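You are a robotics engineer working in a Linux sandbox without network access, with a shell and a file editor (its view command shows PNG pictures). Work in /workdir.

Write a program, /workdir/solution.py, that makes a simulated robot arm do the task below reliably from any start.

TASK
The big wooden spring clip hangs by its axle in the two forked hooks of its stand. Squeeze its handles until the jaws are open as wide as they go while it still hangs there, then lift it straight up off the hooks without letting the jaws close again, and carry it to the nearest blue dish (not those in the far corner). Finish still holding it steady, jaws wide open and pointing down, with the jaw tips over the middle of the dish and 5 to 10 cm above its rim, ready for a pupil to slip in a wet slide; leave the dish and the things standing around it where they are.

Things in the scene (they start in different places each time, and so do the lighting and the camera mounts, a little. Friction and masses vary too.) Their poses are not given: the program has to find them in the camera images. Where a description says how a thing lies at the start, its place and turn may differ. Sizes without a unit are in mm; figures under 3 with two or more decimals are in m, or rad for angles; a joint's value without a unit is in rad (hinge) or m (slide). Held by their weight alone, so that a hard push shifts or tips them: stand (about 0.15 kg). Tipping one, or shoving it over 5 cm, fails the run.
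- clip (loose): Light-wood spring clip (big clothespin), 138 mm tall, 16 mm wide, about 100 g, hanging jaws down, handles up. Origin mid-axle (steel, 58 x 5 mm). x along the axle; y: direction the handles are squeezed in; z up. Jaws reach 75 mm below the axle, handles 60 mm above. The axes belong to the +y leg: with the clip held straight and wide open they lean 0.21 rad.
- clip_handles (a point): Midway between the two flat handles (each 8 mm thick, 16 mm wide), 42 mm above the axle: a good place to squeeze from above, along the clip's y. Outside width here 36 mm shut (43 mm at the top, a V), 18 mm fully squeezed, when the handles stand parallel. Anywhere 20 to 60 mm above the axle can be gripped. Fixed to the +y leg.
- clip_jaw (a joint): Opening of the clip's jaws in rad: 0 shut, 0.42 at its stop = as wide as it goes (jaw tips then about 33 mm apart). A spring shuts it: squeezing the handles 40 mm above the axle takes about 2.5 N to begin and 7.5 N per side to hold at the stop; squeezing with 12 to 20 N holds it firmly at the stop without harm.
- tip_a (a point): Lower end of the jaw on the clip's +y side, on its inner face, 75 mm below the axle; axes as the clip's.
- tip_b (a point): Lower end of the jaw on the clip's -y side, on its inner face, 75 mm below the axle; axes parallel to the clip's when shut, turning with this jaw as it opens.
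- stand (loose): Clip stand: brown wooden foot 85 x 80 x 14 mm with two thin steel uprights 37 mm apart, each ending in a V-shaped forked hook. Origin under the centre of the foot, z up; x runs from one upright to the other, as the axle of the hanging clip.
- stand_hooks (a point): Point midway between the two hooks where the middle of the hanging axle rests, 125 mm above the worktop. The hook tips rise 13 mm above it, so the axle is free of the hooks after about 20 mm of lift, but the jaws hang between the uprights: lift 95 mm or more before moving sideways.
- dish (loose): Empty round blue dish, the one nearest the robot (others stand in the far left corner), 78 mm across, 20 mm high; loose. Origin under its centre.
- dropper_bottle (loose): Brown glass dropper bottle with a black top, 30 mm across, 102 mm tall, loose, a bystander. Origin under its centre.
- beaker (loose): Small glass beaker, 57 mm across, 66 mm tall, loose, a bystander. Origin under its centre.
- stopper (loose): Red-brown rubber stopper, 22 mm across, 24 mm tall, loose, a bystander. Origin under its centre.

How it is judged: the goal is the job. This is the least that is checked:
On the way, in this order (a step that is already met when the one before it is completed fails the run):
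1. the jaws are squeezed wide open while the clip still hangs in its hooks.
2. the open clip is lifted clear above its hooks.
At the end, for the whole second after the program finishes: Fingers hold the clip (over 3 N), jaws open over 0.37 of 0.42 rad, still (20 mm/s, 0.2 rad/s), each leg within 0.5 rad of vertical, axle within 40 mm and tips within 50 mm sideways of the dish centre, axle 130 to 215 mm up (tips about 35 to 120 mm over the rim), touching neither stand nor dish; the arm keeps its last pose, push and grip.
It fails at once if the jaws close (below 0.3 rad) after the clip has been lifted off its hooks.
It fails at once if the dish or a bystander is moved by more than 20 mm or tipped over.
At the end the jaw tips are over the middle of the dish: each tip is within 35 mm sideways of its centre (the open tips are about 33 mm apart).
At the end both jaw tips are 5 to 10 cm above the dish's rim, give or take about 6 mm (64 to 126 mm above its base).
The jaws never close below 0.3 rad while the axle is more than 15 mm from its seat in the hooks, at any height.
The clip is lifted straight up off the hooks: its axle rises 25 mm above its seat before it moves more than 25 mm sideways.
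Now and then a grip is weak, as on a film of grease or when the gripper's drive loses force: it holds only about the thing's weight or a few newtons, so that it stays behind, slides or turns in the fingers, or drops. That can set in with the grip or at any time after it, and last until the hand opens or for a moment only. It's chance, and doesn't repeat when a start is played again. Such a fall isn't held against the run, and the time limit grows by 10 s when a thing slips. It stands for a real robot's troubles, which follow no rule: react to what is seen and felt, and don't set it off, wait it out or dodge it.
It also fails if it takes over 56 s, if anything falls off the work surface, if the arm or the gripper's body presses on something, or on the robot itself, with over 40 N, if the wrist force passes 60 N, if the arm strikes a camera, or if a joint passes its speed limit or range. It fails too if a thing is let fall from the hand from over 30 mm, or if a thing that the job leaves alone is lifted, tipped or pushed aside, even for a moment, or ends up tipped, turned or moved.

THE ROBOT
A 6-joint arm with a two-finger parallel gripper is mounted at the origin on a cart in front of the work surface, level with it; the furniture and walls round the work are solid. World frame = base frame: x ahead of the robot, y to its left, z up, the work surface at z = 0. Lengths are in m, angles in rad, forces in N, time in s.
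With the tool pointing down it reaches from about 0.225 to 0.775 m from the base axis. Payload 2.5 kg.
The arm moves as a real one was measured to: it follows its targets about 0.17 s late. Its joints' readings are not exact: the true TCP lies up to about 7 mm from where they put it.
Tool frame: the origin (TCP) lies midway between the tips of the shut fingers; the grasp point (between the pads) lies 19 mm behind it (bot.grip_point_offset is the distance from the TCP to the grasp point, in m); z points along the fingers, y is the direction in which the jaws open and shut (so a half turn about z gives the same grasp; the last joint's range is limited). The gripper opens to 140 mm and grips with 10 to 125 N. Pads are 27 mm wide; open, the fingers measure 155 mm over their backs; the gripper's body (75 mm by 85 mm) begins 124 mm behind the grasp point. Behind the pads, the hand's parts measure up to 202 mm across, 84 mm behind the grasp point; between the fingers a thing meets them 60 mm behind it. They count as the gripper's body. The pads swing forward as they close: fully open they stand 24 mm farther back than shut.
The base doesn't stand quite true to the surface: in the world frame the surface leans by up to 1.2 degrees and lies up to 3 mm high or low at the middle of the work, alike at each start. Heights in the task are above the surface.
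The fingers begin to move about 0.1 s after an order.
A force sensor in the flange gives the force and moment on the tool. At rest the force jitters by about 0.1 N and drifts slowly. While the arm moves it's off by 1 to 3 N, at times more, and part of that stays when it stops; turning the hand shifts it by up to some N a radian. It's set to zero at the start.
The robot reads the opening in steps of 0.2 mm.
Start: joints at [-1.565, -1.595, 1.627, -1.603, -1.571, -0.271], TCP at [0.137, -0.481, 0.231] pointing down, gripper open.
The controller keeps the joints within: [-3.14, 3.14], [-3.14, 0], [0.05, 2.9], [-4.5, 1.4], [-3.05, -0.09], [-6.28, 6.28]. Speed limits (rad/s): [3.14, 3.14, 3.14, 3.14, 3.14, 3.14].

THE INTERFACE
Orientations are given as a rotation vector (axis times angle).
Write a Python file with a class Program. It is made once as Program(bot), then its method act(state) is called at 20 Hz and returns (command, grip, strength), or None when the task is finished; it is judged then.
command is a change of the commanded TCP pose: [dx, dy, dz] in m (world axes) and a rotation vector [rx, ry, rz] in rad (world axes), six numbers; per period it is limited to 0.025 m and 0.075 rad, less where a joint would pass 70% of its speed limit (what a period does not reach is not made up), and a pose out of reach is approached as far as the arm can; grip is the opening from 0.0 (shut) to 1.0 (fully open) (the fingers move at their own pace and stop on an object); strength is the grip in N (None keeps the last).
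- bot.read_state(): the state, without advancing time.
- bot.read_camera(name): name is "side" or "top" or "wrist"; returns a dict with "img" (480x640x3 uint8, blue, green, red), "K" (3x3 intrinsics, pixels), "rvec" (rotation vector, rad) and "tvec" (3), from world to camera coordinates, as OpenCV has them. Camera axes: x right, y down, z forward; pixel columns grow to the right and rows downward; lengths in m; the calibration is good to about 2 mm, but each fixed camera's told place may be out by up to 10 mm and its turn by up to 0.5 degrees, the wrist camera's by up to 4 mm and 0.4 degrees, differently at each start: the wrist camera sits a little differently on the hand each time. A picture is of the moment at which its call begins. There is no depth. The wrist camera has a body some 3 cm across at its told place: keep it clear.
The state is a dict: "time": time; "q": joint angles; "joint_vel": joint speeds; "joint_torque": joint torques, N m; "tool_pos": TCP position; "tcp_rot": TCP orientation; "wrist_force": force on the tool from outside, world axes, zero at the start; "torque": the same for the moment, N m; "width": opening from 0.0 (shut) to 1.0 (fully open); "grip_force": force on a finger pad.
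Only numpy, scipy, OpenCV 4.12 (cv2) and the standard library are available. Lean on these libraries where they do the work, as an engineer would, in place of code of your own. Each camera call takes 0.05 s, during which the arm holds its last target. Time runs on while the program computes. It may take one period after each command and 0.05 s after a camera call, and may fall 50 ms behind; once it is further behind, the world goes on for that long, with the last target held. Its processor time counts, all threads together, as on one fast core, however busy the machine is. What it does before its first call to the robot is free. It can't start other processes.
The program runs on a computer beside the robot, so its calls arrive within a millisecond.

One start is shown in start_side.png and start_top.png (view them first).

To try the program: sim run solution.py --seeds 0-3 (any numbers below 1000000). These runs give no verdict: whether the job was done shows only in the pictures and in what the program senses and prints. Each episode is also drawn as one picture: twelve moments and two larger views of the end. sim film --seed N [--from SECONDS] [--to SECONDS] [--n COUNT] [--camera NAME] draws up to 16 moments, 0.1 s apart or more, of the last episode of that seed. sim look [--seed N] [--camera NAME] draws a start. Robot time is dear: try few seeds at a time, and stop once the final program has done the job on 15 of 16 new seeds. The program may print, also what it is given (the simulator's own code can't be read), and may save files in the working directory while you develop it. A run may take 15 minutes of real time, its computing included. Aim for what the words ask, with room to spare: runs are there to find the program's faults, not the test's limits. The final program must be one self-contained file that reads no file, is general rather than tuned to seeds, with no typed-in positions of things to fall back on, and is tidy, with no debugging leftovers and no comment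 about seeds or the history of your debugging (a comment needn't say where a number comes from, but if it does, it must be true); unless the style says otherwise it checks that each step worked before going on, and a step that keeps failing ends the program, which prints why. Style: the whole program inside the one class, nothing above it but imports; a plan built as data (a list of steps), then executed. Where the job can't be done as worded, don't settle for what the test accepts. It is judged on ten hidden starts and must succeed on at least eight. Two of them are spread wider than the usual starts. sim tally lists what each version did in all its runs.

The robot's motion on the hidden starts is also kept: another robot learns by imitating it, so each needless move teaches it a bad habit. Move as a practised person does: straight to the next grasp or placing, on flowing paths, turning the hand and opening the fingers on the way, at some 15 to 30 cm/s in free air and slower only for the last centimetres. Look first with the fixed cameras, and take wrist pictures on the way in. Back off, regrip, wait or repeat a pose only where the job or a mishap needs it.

View /workdir/start_side.png

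View /workdir/start_top.png

```bash
cd /workdir; ls -la; sim --help; nproc; python3 -c "import cv2,scipy,numpy;print(cv2.__version__,scipy.__version__,numpy.__version__)"
```

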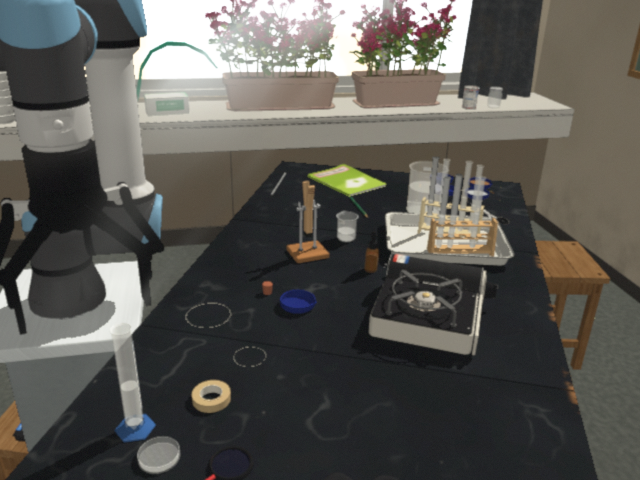

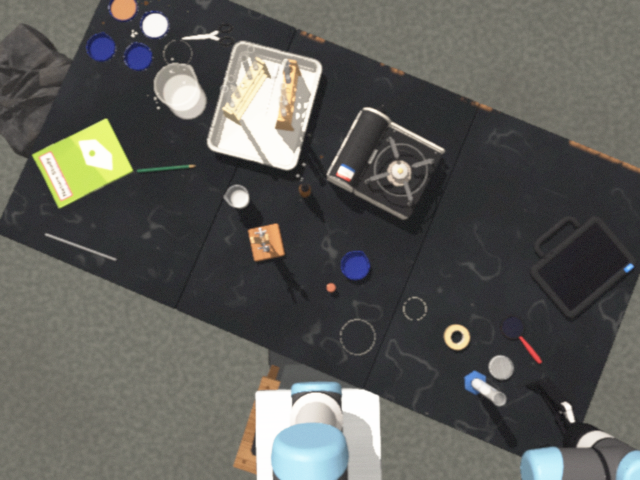

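```text
total 888
drwxr-xr-x  3 agent agent   4096 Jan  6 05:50 .
drwxr-xr-x 23 root  root    4096 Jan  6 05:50 ..
drwxr-xr-x  2 agent agent   4096 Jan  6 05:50 pics
-rw-r--r--  1 agent agent 417517 Jan  1  1970 start_side.png
-rw-r--r--  1 agent agent 477809 Jan  1  1970 start_top.png
usage: sim [-h] {run,look,film,tally} ...

positional arguments:
  {run,look,film,tally}

options:
  -h, --help            show this help message and exit
4
4.12.0 1.16.1 2.3.5
```

```bash
cd /workdir; for c in run look film tally; do sim $c --help; done; for s in 0 1 2 3; do sim look --seed $s; done; ls pics
```

```text
usage: sim run [-h] [--seeds SEEDS] [--film] program

positional arguments:
  program

options:
  -h, --help     show this help message and exit
  --seeds SEEDS
  --film
usage: sim look [-h] [--seed SEED] [--camera CAMERA]

options:
  -h, --help       show this help message and exit
  --seed SEED
  --camera CAMERA
usage: sim film [-h] [--seed SEED] [--from START] [--to STOP] [--n N]
                [--camera CAMERA]

options:
  -h, --help       show this help message and exit
  --seed SEED
  --from START
  --to STOP
  --n N
  --camera CAMERA
usage: sim tally [-h] [program]

positional arguments:
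  program

options:
  -h, --help  show this help message and exit
picture: /workdir/pics/look_1.png
picture: /workdir/pics/look_2.png
picture: /workdir/pics/look_3.png
picture: /workdir/pics/look_4.png
look_1.png
look_2.png
look_3.png
look_4.png
```

```bash
cd /workdir; mkdir -p d; cat > probe.py <<'E'
import numpy as np, pickle, os, time
class Program:
    def __init__(s,bot):
        s.bot=bot
    def act(s,st):
        d={n:s.bot.read_camera(n) for n in ("side","top","wrist")}
        d['st']=st
        i=len([f for f in os.listdir('d') if f.startswith('p')])
        pickle.dump(d,open('d/p%02d.pkl'%i,'wb'))
        print(i, s.bot.grip_point_offset)
        if i==0: print({k:(v if k=='st' else {a:b for a,b in v.items() if a!='img'}) for k,v in d.items()})
        return None
E
sim run probe.py --seeds 0-11; ls d pics
```

View /workdir/pics/look_2.png

```text
seed 0: ran (1.45 s)
  peaks (forces smoothed over 0.04 s; joint_speed as a share of its limit): {'wrist_N': 0.03, 'joint_speed': 0.0}
  printed:
    0 0.0188
    {'side': {'K': array([[587.7184897 ,   0.        , 317.89952681],
           [  0.        , 587.7184897 , 231.17338398],
           [  0.        ,   0.        ,   1.        ]]), 'rvec': array([ 1.98602554, -0.24253568,  0.12731782]), 'tvec': array([-0.51867891,  0.17703484,  1.24302747])}, 'top': {'K': array([[556.10264496,   0.        , 310.90427767],
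           [  0.        , 556.10264496, 235.57951399],
           [  0.        ,   0.        ,   1.        ]]), 'rvec': array([ 2.19648722, -2.19633426,  0.07183193]), 'tvec': array([0.03581013, 0.5648417 , 1.4068461 ])}, 'wrist': {'K': array([[449.95064114,   0.        , 329.48626043],
           [  0.        , 449.95064114, 234.27600808],
           [  0.        ,   0.        ,   1.        ]]), 'rvec': array([-0.42821562,  3.06535859,  0.31916324]), 'tvec': array([-0.00354828,  0.46298775,  0.56311142])}, 'st': {'time': 0.0, 'q': array([-1.565304, -1.5945  ,  1.627212, -1.6035  , -1.5708  , -0.27132 ]), 'joint_vel': array([ 0.00059487, -0.00027893, -0.00213769, -0.00059688, -0.00154514,
           -0.00029751]), 'joint_torque': array([ 7.95183373e-02, -2.30503452e+01, -2.36569546e+01, -2.62504045e+00,
           -4.35610248e-03,  8.62878837e-03]), 'tool_pos': array([ 0.13664243, -0.48097108,  0.23119296]), 'tcp_rot': array([-2.50667515e+00,  1.89371501e+00,  1.25260828e-05]), 'wrist_force': array([0., 0., 0.]), 'torque': array([-5.09248747e-05, -7.16529256e-04,  4.33435999e-04]), 'grip_force': 0.0, 'width': 1.0003499999999999}}
seed 1: ran (1.45 s)
  peaks (forces smoothed over 0.04 s; joint_speed as a share of its limit): {'wrist_N': 0.03, 'joint_speed': 0.0}
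  printed:
    2 0.0188
seed 2: ran (1.45 s)
  peaks (forces smoothed over 0.04 s; joint_speed as a share of its limit): {'wrist_N': 0.03, 'joint_speed': 0.0}
  printed:
    3 0.0188
seed 3: ran (1.45 s)
  peaks (forces smoothed over 0.04 s; joint_speed as a share of its limit): {'wrist_N': 0.03, 'joint_speed': 0.0}
  printed:
    1 0.0188
seed 4: ran (1.45 s)
  peaks (forces smoothed over 0.04 s; joint_speed as a share of its limit): {'wrist_N': 0.03, 'joint_speed': 0.0}
  printed:
    4 0.0188
seed 5: ran (1.45 s)
  peaks (forces smoothed over 0.04 s; joint_speed as a share of its limit): {'wrist_N': 0.03, 'joint_speed': 0.0}
  printed:
    5 0.0188
seed 6: ran (1.45 s)
  peaks (forces smoothed over 0.04 s; joint_speed as a share of its limit): {'wrist_N': 0.03, 'joint_speed': 0.0}
  printed:
    6 0.0188
seed 7: ran (1.45 s)
  peaks (forces smoothed over 0.04 s; joint_speed as a share of its limit): {'wrist_N': 0.03, 'joint_speed': 0.0}
  printed:
    7 0.0188
seed 8: ran (1.45 s)
  peaks (forces smoothed over 0.04 s; joint_speed as a share of its limit): {'wrist_N': 0.03, 'joint_speed': 0.0}
  printed:
    9 0.0188
seed 9: ran (1.45 s)
  peaks (forces smoothed over 0.04 s; joint_speed as a share of its limit): {'wrist_N': 0.03, 'joint_speed': 0.0}
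  printed:
    10 0.0188
seed 10: ran (1.45 s)
  peaks (forces smoothed over 0.04 s; joint_speed as a share of its limit): {'wrist_N': 0.03, 'joint_speed': 0.0}
  printed:
    8 0.0188
seed 11: ran (1.45 s)
  peaks (forces smoothed over 0.04 s; joint_speed as a share of its limit): {'wrist_N': 0.03, 'joint_speed': 0.0}
  printed:
    11 0.0188
12 run
d:
p00.pkl
p01.pkl
p02.pkl
p03.pkl
p04.pkl
p05.pkl
p06.pkl
p07.pkl
p08.pkl
p09.pkl
p10.pkl
p11.pkl

pics:
look_1.png
look_2.png
look_3.png
look_4.png
```

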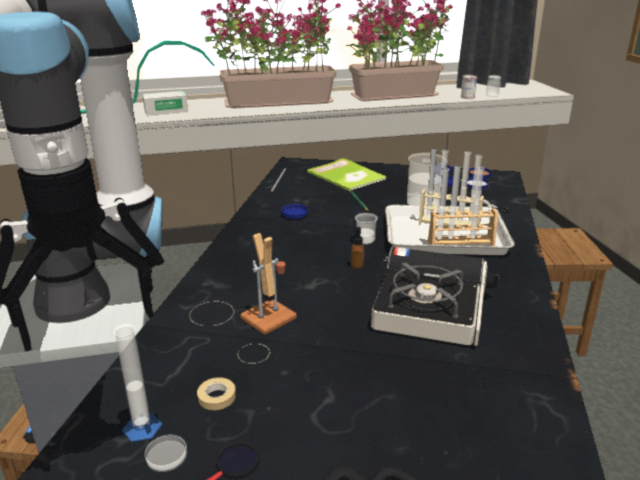

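```bash
cd /workdir; cat > v.py <<'E'
import pickle,cv2,numpy as np
D=[pickle.load(open('d/p%02d.pkl'%i,'rb')) for i in range(12)]
def grid(l,n): return np.vstack([np.hstack(l[i:i+n]) for i in range(0,len(l),n)])
cv2.imwrite('t.png',grid([cv2.resize(d['top']['img'][130:370,170:450],None,fx=1.7,fy=1.7,interpolation=cv2.INTER_CUBIC) for d in D],4))
cv2.imwrite('s.png',grid([cv2.resize(d['side']['img'][140:380,170:450],None,fx=1.7,fy=1.7,interpolation=cv2.INTER_CUBIC) for d in D],4))
cv2.imwrite('w.png',D[0]['wrist']['img'])
from scipy.spatial.transform import Rotation as R
for d in D[:4]:
  for n in ('side','top','wrist'):
    c=d[n];Rm=cv2.Rodrigues(c['rvec'])[0];p=-Rm.T@c['tvec'];print(n,p.round(3),Rm[2].round(3),c['K'][0,0])
  T=R.from_rotvec(d['st']['tcp_rot']).as_matrix()
  print(T.T@(p-d['st']['tool_pos']));print((T.T@Rm.T).round(3))
print(T)
E
python3 v.py
```

View /workdir/t.png

View /workdir/s.png

View /workdir/w.png

```text
side [ 0.277 -1.151  0.666] [ 0.199  0.888 -0.415] 587.7184897035193
top [0.484 0.048 1.436] [ 0.057 -0.008 -0.998] 556.102644959515
wrist [ 0.153 -0.548  0.456] [-0.058  0.198 -0.979] 449.95064114093225
[ 0.06914504  0.00238928 -0.22435753]
[[ 0.001 -0.979 -0.206]
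 [ 1.     0.001  0.002]
 [-0.001 -0.206  0.979]]
side [ 0.277 -1.15   0.683] [ 0.208  0.878 -0.431] 587.7184897035193
top [0.483 0.029 1.456] [ 0.041 -0.007 -0.999] 556.102644959515
wrist [ 0.153 -0.548  0.456] [-0.058  0.198 -0.979] 449.95064114093225
[ 0.06914275  0.00239708 -0.22435037]
[[ 0.001 -0.979 -0.206]
 [ 1.     0.001  0.002]
 [-0.001 -0.206  0.979]]
side [ 0.295 -1.146  0.69 ] [ 0.188  0.874 -0.447] 587.7184897035193
top [0.478 0.038 1.429] [ 0.033 -0.011 -0.999] 556.102644959515
wrist [ 0.153 -0.548  0.456] [-0.058  0.198 -0.979] 449.95064114093225
[ 0.06914198  0.0023955  -0.22434845]
[[ 0.001 -0.979 -0.206]
 [ 1.     0.001  0.002]
 [-0.001 -0.206  0.979]]
side [ 0.301 -1.149  0.686] [ 0.194  0.891 -0.41 ] 587.7184897035193
top [0.468 0.029 1.462] [ 0.057 -0.003 -0.998] 556.102644959515
wrist [ 0.153 -0.548  0.456] [-0.058  0.198 -0.979] 449.95064114093225
[ 0.0691435   0.00239973 -0.22436247]
[[ 0.001 -0.979 -0.206]
 [ 1.     0.001  0.002]
 [-0.001 -0.206  0.979]]
[[ 2.73279176e-01 -9.61934765e-01 -1.57850953e-05]
 [-9.61934765e-01 -2.73279176e-01  2.02400275e-05]
 [-2.37833240e-05  9.65305390e-06 -1.00000000e+00]]
```

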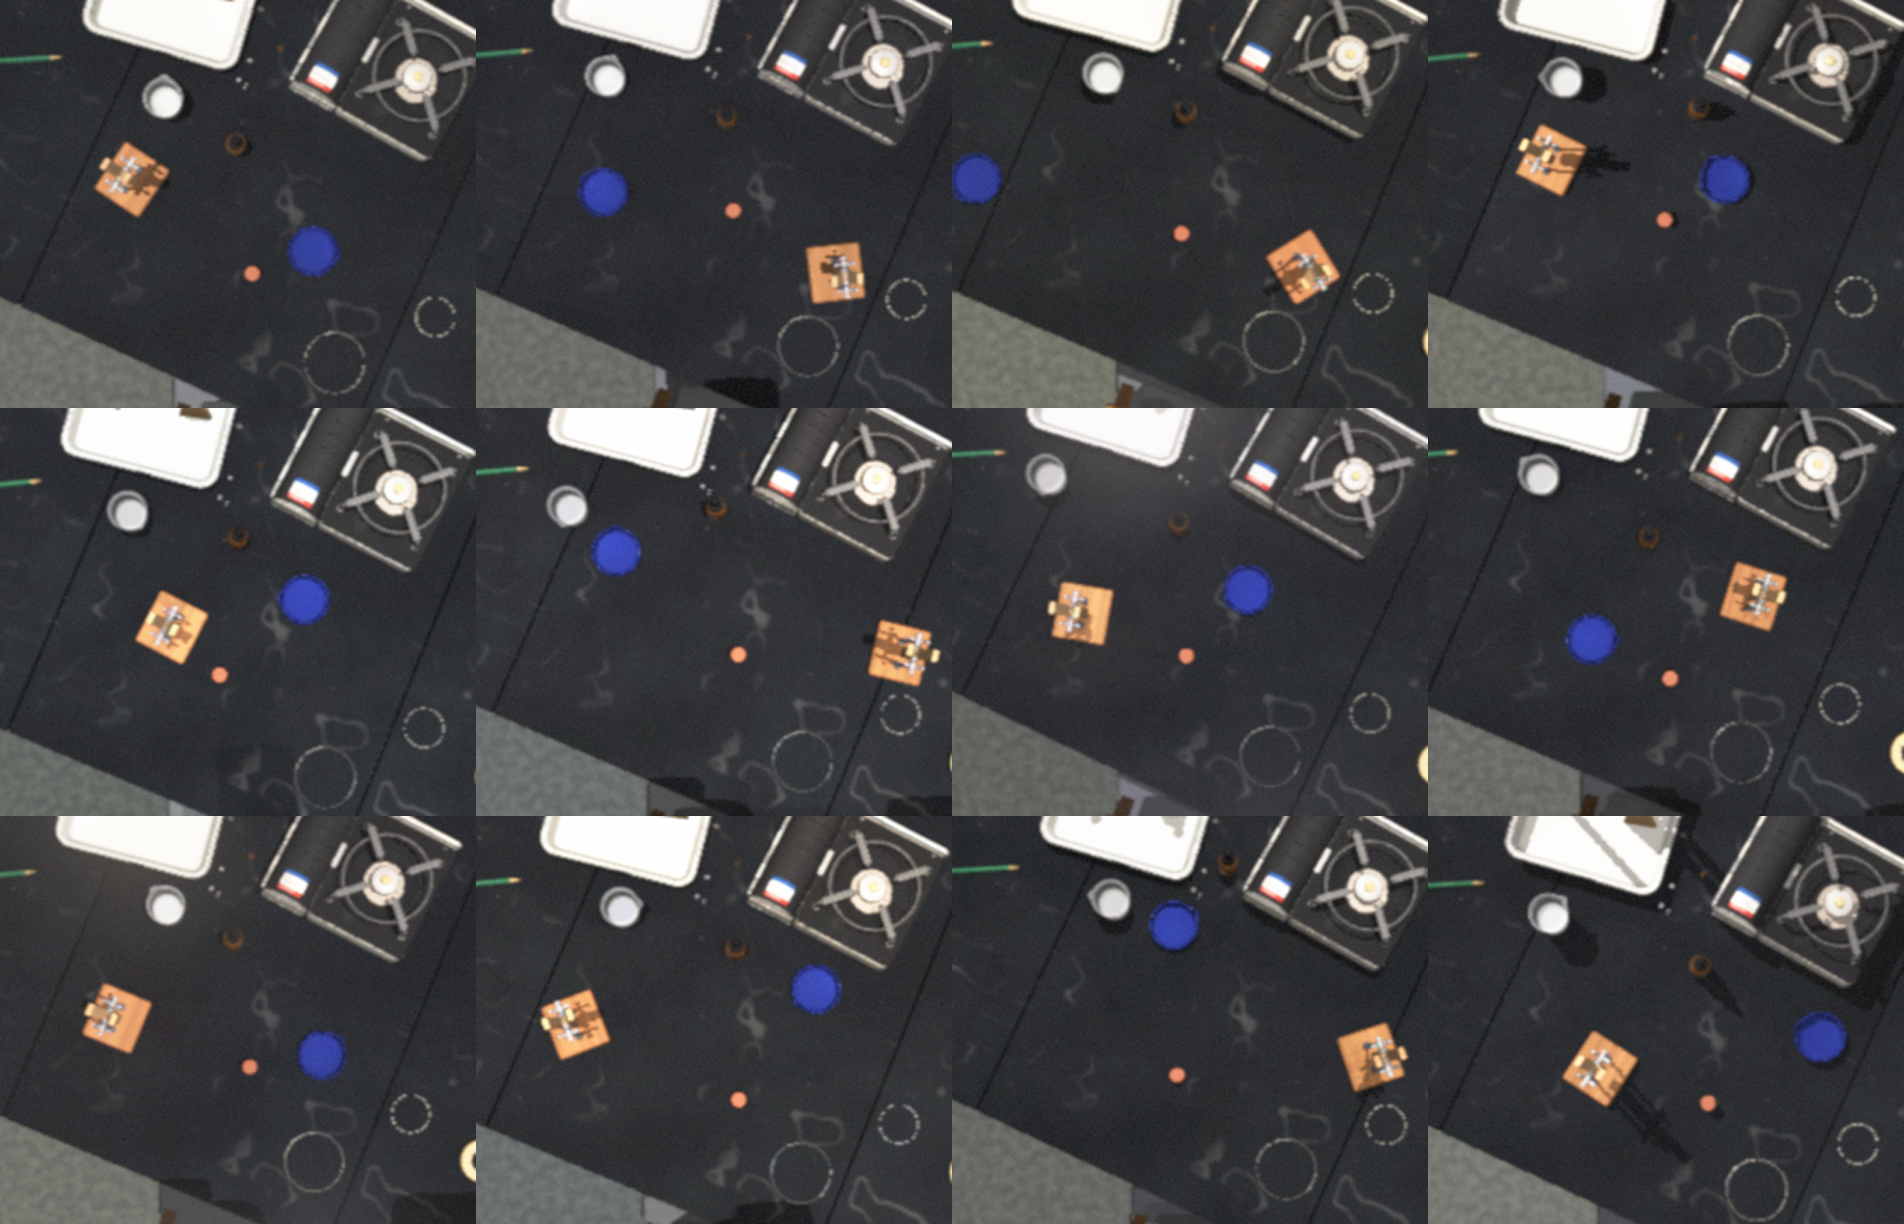

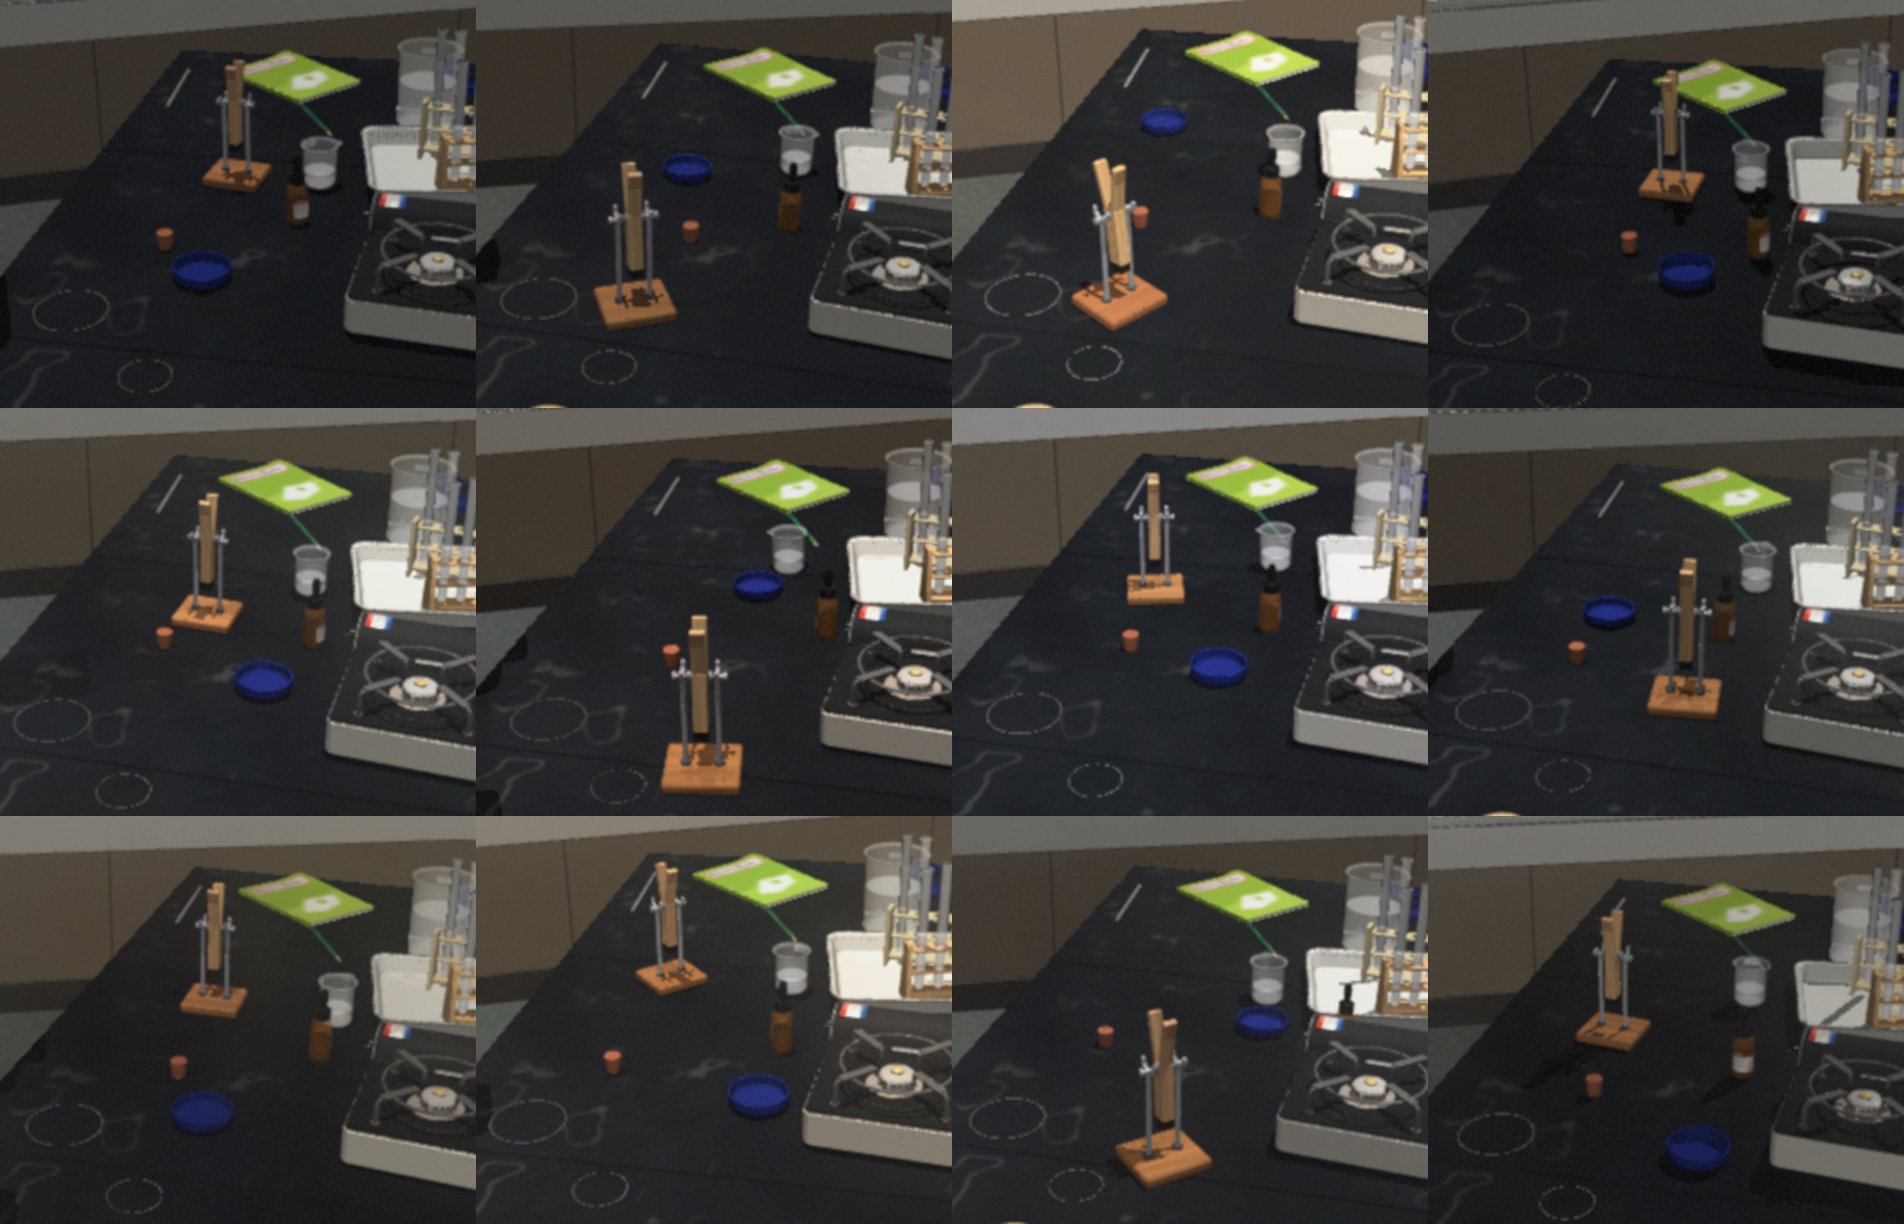

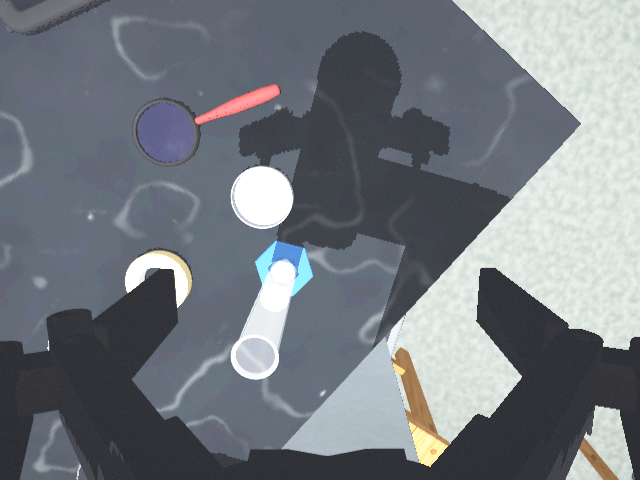

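```bash
cd /workdir; cat > c.py <<'E'
import pickle,cv2,numpy as np
D=[pickle.load(open('d/p%02d.pkl'%i,'rb')) for i in range(12)]
def proj(c,P): return cv2.projectPoints(np.array(P,float).reshape(-1,3),c['rvec'],c['tvec'],c['K'],None)[0].reshape(-1,2)
def back(c,px,z):
    R=cv2.Rodrigues(c['rvec'])[0];o=-R.T@c['tvec'];d=np.c_[px,np.ones(len(px))]@np.linalg.inv(c['K']).T@R
    return o+d*((z-o[2])/d[:,2:])
out=[]
for d in D:
    c=d['top'];h=cv2.cvtColor(c['img'],cv2.COLOR_BGR2HSV)
    m=cv2.inRange(h,(4,80,60),(24,255,255));m=cv2.morphologyEx(m,cv2.MORPH_CLOSE,np.ones((5,5)))
    print('--')
    for k in cv2.findContours(m,0,1)[0]:
        if cv2.contourArea(k)<300: continue
        P=back(c,k[:,0],.014)[:,:2].astype('f4');r=cv2.minAreaRect(P*1000)
        if np.hypot(*r[0])>850: continue
        mm=np.zeros_like(m);cv2.drawContours(mm,[k],0,255,-1)
        print(np.round(r[0]),np.round(r[1]),round(r[2]),round(cv2.contourArea(P*1000)/r[1][0]/r[1][1],2),np.median(h[mm>0],0))
        if 70<min(r[1])<max(r[1])<100:
            x,y=k[:,0].mean(0).astype(int);out.append(cv2.resize(c['img'][y-30:y+30,x-30:x+30],None,fx=6,fy=6,interpolation=cv2.INTER_CUBIC))
    m=cv2.inRange(h,(105,120,40),(130,255,255))
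    for k in cv2.findContours(m,0,1)[0]:
        if cv2.contourArea(k)<200: continue
        P=back(c,k[:,0],.02)[:,:2].astype('f4');r=cv2.minEnclosingCircle(P*1000);print('  blue',np.round(r[0]),round(r[1]),round(cv2.contourArea(P*1000)/np.pi/r[1]**2,2))
def grid(l,n): return np.vstack([np.hstack(l[i:i+n]) for i in range(0,len(l),n)])
cv2.imwrite('t.png',grid(out[:12],4))
c=D[0]['wrist'];print(back(c,np.array([[283,268.]]),0))
for z in (.15,.17,.19,.21):print(back(c,np.array([[255,357.]]),z))
E
python3 c.py
```

View /workdir/t.png

```text
--
[ 97. 163.] [ 66. 278.] 74 0.41 [ 15. 126. 172.]
[ 284. -362.] [64. 65.] 89 0.77 [ 22.  74. 227.]
[569. 203.] [95. 89.] 56 0.87 [ 12. 130. 192.]
  blue [ 168. -403.] 30 0.45
  blue [458. -74.] 40 0.87
  blue [1049.  453.] 38 0.85
  blue [1077.  552.] 39 0.9
--
[ 46. 175.] [ 58. 184.] 85 0.47 [ 14. 125. 172.]
[191. 119.] [67. 58.] 2 0.57 [ 14. 125. 163.]
[ 281. -374.] [65. 64.] 89 0.78 [ 22.  66. 228.]
[ 399. -161.] [89. 85.] 6 0.93 [ 13. 131. 200.]
  blue [526. 192.] 40 0.88
  blue [1040.  449.] 39 0.8
  blue [1066.  545.] 40 0.88
--
[ 46. 200.] [ 60. 187.] 89 0.48 [ 15. 131. 179.]
[187. 142.] [69. 58.] 4 0.57 [ 14. 131. 170.]
[ 276. -350.] [66. 65.] 44 0.78 [ 22.  75. 228.]
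[ 393. -140.] [89. 85.] 31 0.91 [ 12.  139.  196.5]
  blue [533. 346.] 40 0.89
  blue [1032.  467.] 39 0.83
  blue [1061.  566.] 40 0.89
--
[ 51. 168.] [ 63. 177.] 71 0.46 [ 15. 129. 179.]
[ 288. -363.] [67. 64.] 88 0.78 [ 22.  74. 227.]
[590. 209.] [97. 89.] 62 0.86 [ 13.  131.  205.5]
  blue [550. -63.] 40 0.87
  blue [1052.  460.] 40 0.8
  blue [1081.  559.] 40 0.87
--
[ 53. 195.] [ 57. 170.] 88 0.47 [ 15. 125. 158.]
[511. 118.] [85. 89.] 60 0.94 [ 14. 119. 231.]
  blue [ 157. -396.] 30 0.48
  blue [545. -79.] 39 0.9
  blue [1032.  451.] 39 0.84
  blue [1059.  549.] 40 0.88
--
[ 47. 194.] [ 58. 191.] 89 0.45 [ 15. 122. 164.]
[ 445. -266.] [103.  89.] 75 0.81 [ 13. 131. 205.]
  blue [612. 171.] 39 0.9
  blue [1039.  452.] 39 0.85
  blue [1067.  548.] 39 0.88
--
[ 41. 160.] [ 58. 169.] 73 0.47 [ 14. 127. 152.]
[500. 183.] [97. 89.] 82 0.85 [ 14. 122. 215.]
  blue [540. -73.] 40 0.86
  blue [1038.  454.] 39 0.87
  blue [1066.  552.] 40 0.88
--
[ 86. 159.] [ 65. 241.] 75 0.45 [ 14. 127. 163.]
[ 287. -365.] [67. 63.] 89 0.78 [ 23.  60. 235.]
[ 525. -133.] [90. 89.] 71 0.91 [ 13. 134. 198.]
  blue [465. 110.] 40 0.89
  blue [1043.  460.] 40 0.83
  blue [1070.  557.] 40 0.88
--
[ 50. 195.] [ 58. 191.] 89 0.45 [ 14. 115. 186.]
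[ 281. -356.] [65. 64.] 87 0.79 [ 23.   59.  239.5]
[517. 196.] [93. 89.] 66 0.88 [ 12. 129. 224.]
  blue [ 450. -120.] 40 0.87
  blue [1041.  459.] 38 0.86
  blue [1069.  558.] 40 0.87
--
[ 46. 188.] [ 60. 192.] 89 0.45 [ 15. 118. 162.]
[520. 225.] [89. 91.] 20 0.89 [ 13. 131. 221.]
  blue [ 562. -142.] 39 0.9
  blue [1043.  449.] 39 0.83
  blue [1070.  549.] 40 0.88
--
[ 53. 196.] [ 59. 186.] 90 0.45 [ 15. 127. 159.]
[ 292. -360.] [66. 67.] 1 0.76 [ 23.  64. 231.]
[ 470. -235.] [89. 97.] 18 0.87 [ 13. 136. 194.]
  blue [ 174. -400.] 30 0.45
  blue [668.  70.] 40 0.88
  blue [1053.  458.] 39 0.86
  blue [1080.  556.] 40 0.88
--
[ 41. 189.] [167.  59.] 0 0.46 [ 14. 127. 180.]
[178. 127.] [61. 52.] 1 0.62 [ 14. 127. 175.]
[ 270. -366.] [65. 66.] 1 0.78 [ 22.  70. 230.]
[452. 125.] [84. 89.] 57 0.95 [ 13. 131. 219.]
  blue [ 154. -407.] 31 0.44
  blue [ 504. -202.] 40 0.88
  blue [1025.  454.] 38 0.83
  blue [1053.  552.] 40 0.87
Traceback (most recent call last):
  File "/workdir/c.py", line 25, in <module>
    cv2.imwrite('t.png',grid(out[:12],4))
                        ~~~~^^^^^^^^^^^^
  File "/workdir/c.py", line 24, in grid
    def grid(l,n): return np.vstack([np.hstack(l[i:i+n]) for i in range(0,len(l),n)])
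                          ~~~~~~~~~^^^^^^^^^^^^^^^^^^^^^^^^^^^^^^^^^^^^^^^^^^^^^^^^^^
ValueError: all the input array dimensions except for the concatenation axis must match exactly, but along dimension 1, the array at index 0 has size 1440 and the array at index 2 has size 1080
```

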